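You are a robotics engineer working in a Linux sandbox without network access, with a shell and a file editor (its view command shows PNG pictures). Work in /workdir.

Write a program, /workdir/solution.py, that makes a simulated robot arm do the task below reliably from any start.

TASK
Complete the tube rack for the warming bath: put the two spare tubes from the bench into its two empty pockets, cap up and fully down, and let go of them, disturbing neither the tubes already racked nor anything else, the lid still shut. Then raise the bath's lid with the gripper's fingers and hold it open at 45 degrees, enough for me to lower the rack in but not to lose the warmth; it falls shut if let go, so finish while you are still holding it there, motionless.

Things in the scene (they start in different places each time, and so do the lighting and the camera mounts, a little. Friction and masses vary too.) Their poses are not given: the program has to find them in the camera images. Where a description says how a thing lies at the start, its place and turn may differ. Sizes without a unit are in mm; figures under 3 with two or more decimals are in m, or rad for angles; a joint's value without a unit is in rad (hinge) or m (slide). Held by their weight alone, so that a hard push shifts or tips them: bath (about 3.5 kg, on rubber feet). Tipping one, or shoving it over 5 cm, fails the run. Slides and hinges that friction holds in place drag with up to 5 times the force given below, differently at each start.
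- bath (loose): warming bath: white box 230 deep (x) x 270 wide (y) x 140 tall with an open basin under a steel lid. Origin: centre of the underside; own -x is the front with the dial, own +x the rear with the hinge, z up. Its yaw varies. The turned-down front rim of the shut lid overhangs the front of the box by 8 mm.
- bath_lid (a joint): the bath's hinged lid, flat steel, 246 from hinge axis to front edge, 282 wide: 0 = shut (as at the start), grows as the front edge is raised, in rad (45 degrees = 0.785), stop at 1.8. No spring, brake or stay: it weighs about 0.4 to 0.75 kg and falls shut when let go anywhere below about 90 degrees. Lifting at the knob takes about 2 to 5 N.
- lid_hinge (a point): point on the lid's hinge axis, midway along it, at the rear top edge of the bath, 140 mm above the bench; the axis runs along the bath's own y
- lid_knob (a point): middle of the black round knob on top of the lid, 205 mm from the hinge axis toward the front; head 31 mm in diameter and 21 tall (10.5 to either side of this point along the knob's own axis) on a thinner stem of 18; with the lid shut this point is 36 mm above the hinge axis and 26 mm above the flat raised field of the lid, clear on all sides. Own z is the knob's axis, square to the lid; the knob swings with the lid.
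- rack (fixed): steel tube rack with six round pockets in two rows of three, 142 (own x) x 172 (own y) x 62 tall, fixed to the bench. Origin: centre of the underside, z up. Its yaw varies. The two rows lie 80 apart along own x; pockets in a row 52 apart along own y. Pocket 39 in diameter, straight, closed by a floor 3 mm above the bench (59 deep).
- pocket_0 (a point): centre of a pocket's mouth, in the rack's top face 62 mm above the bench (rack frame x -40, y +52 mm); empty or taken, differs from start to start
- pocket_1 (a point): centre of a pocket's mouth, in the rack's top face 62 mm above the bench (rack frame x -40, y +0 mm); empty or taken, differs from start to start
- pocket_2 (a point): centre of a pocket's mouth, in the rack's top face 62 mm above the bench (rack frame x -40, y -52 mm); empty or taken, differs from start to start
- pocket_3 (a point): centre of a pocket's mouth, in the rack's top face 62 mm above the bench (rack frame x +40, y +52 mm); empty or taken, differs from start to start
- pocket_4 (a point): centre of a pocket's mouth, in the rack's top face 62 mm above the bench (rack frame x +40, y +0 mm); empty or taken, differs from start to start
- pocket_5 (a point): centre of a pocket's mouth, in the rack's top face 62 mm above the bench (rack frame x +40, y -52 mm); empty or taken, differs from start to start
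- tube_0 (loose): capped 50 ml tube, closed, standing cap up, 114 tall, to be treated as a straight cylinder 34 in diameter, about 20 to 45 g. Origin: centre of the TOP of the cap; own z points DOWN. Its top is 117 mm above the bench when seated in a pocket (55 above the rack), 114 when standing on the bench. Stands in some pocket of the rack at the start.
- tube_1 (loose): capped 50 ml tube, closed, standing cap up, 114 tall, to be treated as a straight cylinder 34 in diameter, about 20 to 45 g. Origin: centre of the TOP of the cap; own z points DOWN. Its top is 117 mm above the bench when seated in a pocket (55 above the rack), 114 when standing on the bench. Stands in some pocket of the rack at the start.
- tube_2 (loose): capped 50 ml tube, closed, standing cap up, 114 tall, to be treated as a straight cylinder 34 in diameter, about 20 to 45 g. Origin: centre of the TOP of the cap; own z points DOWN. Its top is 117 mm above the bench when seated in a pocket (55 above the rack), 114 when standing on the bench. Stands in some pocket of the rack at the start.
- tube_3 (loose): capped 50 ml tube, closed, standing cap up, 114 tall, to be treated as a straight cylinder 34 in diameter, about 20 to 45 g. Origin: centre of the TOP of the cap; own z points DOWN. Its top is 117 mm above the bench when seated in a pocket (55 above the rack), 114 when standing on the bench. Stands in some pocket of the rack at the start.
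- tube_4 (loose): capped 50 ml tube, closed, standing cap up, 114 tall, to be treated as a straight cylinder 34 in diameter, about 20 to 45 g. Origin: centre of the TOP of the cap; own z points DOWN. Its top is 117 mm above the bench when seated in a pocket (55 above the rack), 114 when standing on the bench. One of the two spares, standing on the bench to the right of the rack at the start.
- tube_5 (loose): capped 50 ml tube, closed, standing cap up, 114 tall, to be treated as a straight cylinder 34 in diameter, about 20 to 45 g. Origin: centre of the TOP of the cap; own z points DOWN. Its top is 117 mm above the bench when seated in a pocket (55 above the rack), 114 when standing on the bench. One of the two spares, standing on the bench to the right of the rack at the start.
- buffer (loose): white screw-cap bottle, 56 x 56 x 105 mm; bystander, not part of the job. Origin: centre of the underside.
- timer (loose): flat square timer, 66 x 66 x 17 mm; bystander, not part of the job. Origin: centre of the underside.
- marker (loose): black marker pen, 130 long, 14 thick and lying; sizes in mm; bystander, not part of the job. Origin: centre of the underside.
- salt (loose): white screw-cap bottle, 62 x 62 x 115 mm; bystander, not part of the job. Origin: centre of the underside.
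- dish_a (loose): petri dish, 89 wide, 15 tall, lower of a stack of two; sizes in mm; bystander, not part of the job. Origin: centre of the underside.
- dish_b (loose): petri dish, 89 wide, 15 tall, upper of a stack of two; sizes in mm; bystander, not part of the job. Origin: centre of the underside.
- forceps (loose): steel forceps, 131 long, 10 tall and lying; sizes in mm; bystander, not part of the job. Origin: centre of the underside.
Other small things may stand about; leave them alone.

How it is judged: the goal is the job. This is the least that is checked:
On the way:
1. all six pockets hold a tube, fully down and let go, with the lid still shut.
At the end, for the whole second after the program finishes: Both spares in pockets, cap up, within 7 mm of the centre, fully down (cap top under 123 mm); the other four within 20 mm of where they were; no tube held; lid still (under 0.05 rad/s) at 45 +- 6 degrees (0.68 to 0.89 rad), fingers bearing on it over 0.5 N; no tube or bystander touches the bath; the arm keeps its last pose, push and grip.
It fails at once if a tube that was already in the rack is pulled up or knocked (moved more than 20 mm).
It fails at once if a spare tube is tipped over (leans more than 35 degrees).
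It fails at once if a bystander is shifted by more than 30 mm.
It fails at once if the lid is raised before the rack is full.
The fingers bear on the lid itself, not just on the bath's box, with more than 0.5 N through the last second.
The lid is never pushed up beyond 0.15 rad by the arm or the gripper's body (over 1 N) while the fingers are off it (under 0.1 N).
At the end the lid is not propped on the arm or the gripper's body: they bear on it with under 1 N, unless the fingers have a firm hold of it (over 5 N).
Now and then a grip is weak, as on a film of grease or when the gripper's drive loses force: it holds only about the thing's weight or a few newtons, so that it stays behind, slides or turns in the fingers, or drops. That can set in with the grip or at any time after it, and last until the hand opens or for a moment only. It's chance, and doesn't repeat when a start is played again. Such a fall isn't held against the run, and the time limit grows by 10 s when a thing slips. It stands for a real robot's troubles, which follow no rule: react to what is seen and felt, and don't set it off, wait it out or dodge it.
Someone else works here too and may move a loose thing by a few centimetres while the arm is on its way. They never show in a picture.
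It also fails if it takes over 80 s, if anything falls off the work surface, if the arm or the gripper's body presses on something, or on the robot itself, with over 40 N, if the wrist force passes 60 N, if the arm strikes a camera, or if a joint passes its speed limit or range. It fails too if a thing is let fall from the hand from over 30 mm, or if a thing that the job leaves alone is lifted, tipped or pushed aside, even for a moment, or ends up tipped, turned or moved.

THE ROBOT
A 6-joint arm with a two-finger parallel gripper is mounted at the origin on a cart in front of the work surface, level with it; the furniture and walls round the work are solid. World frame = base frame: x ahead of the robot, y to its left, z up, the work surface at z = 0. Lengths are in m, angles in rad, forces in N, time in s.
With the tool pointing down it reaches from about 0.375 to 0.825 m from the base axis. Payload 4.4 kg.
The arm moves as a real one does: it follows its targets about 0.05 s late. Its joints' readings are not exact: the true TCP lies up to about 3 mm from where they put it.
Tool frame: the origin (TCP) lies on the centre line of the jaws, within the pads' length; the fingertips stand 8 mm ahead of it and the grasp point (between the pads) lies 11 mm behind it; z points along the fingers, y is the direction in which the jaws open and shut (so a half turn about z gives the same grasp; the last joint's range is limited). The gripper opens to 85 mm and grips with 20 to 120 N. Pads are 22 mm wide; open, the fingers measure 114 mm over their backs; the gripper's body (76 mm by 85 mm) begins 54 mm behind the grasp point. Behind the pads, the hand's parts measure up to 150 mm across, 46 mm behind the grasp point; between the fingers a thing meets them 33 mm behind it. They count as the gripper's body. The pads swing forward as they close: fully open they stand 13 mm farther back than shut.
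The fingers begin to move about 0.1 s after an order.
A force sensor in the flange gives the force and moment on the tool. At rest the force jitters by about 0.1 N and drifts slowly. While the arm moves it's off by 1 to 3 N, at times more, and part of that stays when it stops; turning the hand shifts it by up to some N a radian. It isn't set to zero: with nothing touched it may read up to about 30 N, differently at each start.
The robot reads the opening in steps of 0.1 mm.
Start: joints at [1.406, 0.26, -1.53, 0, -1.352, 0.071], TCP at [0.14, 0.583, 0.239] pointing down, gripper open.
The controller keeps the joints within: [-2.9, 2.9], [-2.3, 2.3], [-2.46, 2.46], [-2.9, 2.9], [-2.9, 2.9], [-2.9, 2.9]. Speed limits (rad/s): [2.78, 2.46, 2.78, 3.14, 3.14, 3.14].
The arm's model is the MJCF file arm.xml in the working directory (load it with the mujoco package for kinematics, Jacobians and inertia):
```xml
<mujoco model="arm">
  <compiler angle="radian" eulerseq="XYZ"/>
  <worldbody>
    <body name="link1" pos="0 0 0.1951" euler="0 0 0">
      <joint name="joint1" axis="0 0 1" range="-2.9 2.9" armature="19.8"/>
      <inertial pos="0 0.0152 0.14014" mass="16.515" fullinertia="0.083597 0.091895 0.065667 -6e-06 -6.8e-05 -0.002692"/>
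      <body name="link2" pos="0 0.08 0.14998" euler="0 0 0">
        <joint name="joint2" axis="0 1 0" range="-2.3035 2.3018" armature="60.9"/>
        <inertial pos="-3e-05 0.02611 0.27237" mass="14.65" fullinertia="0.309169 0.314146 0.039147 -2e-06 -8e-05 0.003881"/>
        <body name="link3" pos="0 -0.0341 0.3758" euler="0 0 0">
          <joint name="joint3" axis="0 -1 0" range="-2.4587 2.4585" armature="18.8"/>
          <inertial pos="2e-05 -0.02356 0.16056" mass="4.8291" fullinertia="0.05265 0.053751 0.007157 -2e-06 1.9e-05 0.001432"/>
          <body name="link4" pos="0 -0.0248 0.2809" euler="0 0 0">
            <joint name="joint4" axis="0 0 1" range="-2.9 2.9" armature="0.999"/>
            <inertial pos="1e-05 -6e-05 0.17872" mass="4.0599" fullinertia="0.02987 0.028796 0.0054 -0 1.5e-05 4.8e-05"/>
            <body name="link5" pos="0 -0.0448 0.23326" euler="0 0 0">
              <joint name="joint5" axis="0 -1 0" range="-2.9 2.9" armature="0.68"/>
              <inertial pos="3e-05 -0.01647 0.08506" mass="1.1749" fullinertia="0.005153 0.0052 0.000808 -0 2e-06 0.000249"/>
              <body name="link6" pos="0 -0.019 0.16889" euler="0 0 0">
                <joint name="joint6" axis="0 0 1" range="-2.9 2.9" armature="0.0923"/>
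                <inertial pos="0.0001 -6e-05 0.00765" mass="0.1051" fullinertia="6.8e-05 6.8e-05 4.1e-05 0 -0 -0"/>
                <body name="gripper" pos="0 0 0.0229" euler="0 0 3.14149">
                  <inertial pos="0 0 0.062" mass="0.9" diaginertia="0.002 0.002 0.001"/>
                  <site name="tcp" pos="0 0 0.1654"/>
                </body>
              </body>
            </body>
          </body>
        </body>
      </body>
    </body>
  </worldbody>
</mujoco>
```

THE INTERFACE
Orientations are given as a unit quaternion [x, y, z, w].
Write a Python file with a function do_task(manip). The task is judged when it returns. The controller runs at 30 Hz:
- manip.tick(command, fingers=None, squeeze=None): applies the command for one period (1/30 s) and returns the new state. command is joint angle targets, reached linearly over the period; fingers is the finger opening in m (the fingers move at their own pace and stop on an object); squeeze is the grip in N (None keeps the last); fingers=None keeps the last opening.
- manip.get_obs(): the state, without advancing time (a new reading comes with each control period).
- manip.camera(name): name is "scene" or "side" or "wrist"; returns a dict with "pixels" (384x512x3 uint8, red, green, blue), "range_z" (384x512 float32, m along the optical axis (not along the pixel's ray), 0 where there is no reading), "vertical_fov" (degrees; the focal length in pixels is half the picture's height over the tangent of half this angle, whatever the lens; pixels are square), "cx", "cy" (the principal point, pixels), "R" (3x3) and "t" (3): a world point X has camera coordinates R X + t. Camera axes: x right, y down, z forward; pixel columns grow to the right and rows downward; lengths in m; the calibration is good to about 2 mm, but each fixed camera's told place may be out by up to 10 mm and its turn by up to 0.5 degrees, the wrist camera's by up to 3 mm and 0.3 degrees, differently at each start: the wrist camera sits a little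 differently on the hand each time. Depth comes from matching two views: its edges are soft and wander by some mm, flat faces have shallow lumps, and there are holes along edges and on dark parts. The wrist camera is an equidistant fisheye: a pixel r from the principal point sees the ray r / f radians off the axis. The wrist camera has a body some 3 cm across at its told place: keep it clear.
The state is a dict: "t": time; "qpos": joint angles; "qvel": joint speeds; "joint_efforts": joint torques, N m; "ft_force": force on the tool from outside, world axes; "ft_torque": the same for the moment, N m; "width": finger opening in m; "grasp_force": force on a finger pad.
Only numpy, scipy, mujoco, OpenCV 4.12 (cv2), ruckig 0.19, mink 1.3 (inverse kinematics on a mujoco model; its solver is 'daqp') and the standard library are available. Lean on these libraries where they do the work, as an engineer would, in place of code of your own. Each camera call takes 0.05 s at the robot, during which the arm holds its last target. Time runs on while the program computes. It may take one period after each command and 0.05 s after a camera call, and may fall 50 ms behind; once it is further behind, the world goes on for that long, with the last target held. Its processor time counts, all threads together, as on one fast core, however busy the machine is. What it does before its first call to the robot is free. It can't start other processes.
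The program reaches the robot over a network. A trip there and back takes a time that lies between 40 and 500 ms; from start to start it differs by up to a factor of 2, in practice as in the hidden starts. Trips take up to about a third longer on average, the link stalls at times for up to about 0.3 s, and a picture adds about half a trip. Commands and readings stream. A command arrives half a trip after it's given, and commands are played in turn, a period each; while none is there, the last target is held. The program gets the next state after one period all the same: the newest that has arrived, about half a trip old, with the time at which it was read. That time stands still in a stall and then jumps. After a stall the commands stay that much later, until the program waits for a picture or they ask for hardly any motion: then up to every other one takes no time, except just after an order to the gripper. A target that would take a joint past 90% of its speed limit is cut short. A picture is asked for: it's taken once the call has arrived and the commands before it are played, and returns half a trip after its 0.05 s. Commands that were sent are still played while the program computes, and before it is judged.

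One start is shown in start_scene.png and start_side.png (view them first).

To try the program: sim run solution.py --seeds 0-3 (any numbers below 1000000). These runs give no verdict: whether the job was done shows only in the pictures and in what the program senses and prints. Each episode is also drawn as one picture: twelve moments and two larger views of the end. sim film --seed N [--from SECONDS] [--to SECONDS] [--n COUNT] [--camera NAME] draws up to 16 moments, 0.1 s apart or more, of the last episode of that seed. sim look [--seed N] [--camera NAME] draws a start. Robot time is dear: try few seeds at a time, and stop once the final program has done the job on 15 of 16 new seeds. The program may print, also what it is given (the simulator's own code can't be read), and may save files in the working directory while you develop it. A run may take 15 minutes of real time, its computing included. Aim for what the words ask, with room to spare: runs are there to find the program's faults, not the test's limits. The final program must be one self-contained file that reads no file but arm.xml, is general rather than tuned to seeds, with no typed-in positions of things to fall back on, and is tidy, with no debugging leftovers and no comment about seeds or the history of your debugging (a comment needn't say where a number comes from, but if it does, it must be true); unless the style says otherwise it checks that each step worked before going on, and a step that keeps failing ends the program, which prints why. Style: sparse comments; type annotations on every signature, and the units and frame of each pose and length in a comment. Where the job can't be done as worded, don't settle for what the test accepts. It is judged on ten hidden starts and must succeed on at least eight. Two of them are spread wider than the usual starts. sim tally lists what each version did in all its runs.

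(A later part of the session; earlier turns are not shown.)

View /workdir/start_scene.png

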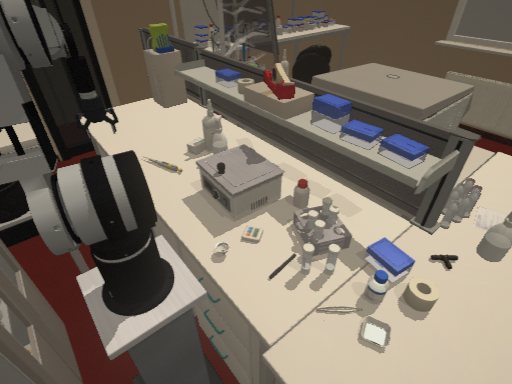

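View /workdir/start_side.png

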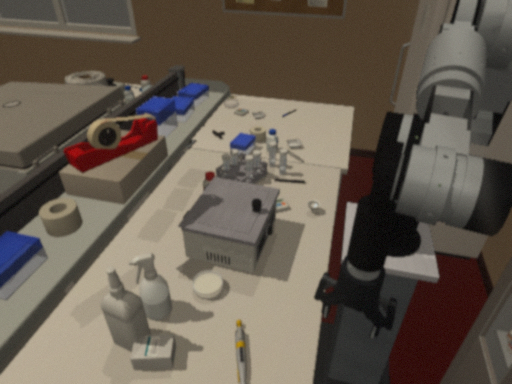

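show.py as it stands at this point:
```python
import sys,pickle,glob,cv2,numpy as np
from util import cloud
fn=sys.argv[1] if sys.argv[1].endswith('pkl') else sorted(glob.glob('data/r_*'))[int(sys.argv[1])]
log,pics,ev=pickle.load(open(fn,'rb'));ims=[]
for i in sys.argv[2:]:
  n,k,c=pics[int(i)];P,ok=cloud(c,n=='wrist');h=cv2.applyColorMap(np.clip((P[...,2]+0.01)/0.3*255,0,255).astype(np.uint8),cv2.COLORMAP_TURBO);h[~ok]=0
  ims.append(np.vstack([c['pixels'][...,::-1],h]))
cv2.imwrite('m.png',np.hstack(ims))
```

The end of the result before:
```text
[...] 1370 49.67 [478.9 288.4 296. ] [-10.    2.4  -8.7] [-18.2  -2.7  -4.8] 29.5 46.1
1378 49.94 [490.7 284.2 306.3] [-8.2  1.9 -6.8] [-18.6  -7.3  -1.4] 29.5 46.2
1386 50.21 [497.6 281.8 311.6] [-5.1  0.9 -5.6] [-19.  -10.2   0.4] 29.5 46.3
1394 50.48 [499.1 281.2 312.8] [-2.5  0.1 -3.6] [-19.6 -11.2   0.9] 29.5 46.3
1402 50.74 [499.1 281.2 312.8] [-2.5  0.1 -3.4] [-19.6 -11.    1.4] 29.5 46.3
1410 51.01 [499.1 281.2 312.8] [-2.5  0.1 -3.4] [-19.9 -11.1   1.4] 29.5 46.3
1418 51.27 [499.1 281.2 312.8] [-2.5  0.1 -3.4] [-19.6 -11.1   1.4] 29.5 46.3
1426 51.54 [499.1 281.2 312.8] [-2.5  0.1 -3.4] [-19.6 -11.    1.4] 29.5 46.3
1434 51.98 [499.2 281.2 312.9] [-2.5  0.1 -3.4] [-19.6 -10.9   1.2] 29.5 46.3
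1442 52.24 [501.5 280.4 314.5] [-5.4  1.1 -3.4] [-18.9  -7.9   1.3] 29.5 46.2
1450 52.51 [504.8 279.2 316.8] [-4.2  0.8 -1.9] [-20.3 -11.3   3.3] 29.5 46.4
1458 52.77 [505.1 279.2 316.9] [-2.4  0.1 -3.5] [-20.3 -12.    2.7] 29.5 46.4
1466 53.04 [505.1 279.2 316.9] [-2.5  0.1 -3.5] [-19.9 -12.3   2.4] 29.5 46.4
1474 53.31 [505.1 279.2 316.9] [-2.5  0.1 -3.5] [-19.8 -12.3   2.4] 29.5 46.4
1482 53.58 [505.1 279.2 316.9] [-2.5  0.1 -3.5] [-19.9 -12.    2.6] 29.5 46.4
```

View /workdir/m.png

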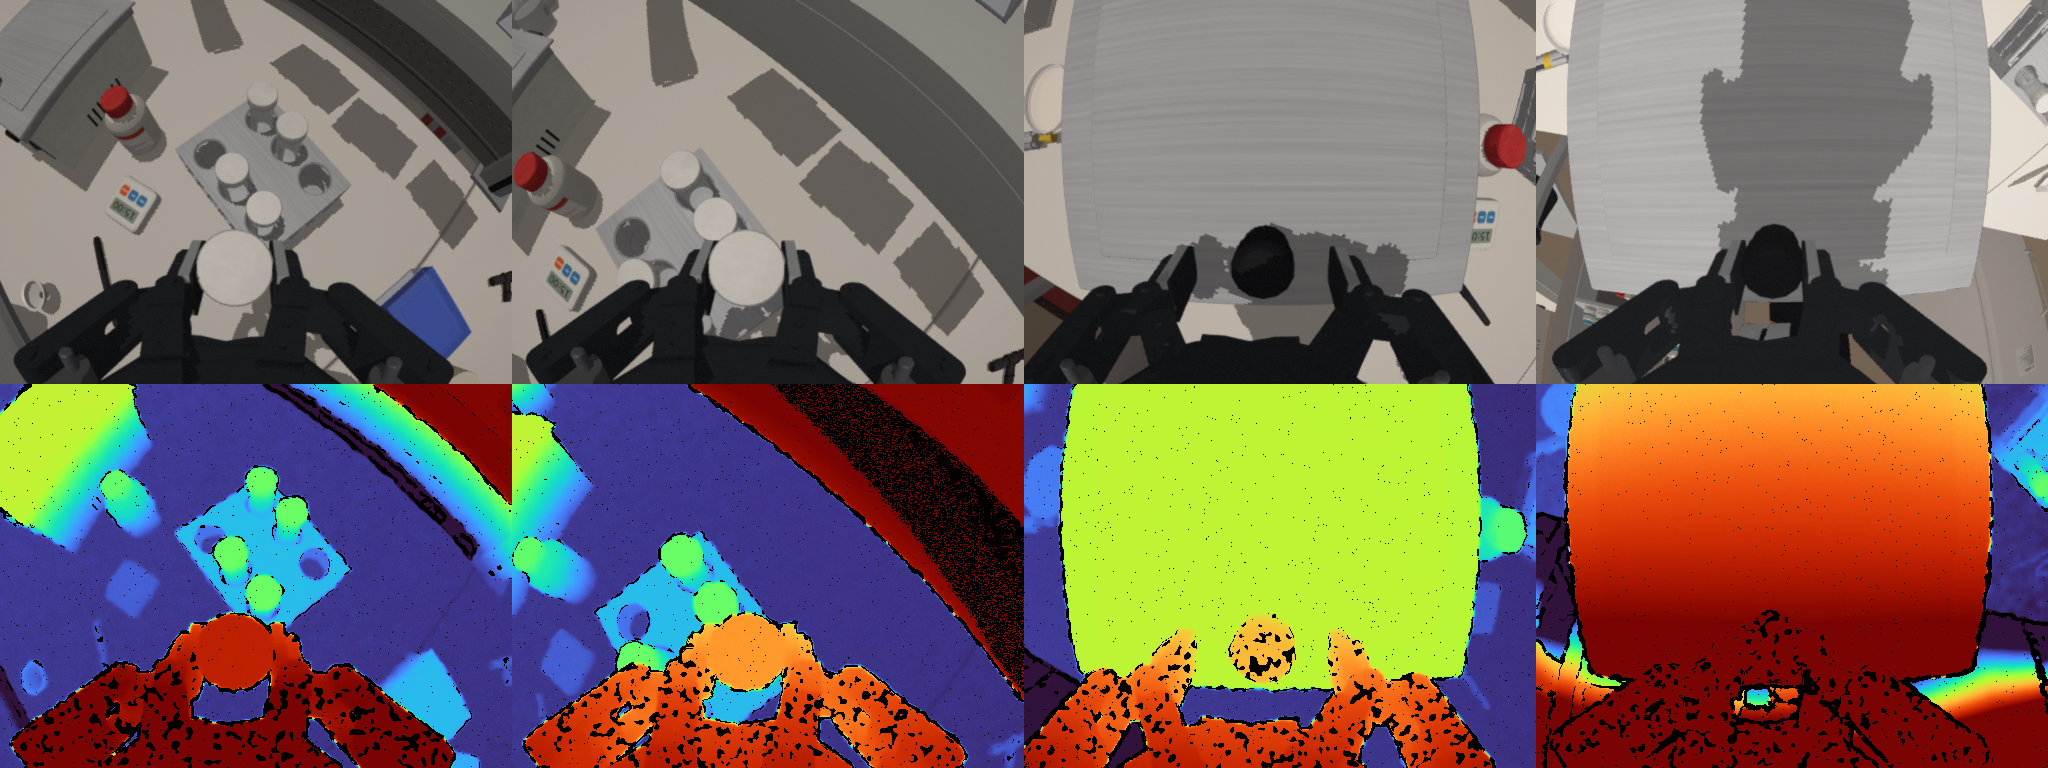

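```bash
cd /workdir; cat > src/y_drop.py <<'E'

def _drop_first():
    orig=Job.insert
    def ins(self,held,pocket,plan):
        Job.insert=orig
        self.arm.straight(self.arm.pose+[0,0,-0.03,0,0.3*DROP_SIGN],0.3)
        self.arm.set_fingers(0.07); self.arm.hold(1.5)
        raise Retry('test drop')
    Job.insert=ins
DROP_SIGN=1
_drop_first()
E
cat solution.py src/y_drop.py src/z_dev.py > drop.py; sim run drop.py --seeds 3; python show.py -1 8 9 10
```

View /workdir/m.png

```text
seed 3: stopped at 23.15 s: the arm or the gripper's body pressed on something with over 40 N (arm upper on glass_cabinet_c8) (23.15 s, 0.12 s of it while the program computed)
  peaks (forces smoothed over 0.04 s; joint_speed as a share of its limit): {'wrist_N': 3.54, 'joint_speed': 0.52}; upsets: ['tube_4 was moved 25 mm at 6.0 s']
  printed:
    5.3 [135,4] survey rack [538.2 -78.6  65.7] -1.4 racked [0, 1, 2, 4] spares [[381.8, -268.1, 118.0], [479.6, -318.4, 117.9]] gain 0.9982
    5.3 [135,4] plan_transfer mouth [579.4 -27.5  65.7] [50. 52.  0.] [-0.  0. -0.]
    trying again: the tube is no longer where it was
    10.5 [274,7] survey rack [538.2 -78.6  65.7] -1.4 racked [0, 1, 2, 4] spares [[369.7, -247.4, 118.3], [479.6, -318.0, 117.8]] gain 0.9982
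    10.5 [274,7] plan_transfer mouth [579.4 -27.5  65.7] [51. 52.  0.] [-0.  0. -0.]
    14.4 [375,10] pick [ -0.1   0.  -15.1] err 1.0 slip 2.3
    15.8 [411,11] recheck [  0.2   0.  -15.1] False F 23
    trying again: test drop
seed 3 drawn, picture: /workdir/pics/film_8_3.png
1 run
```

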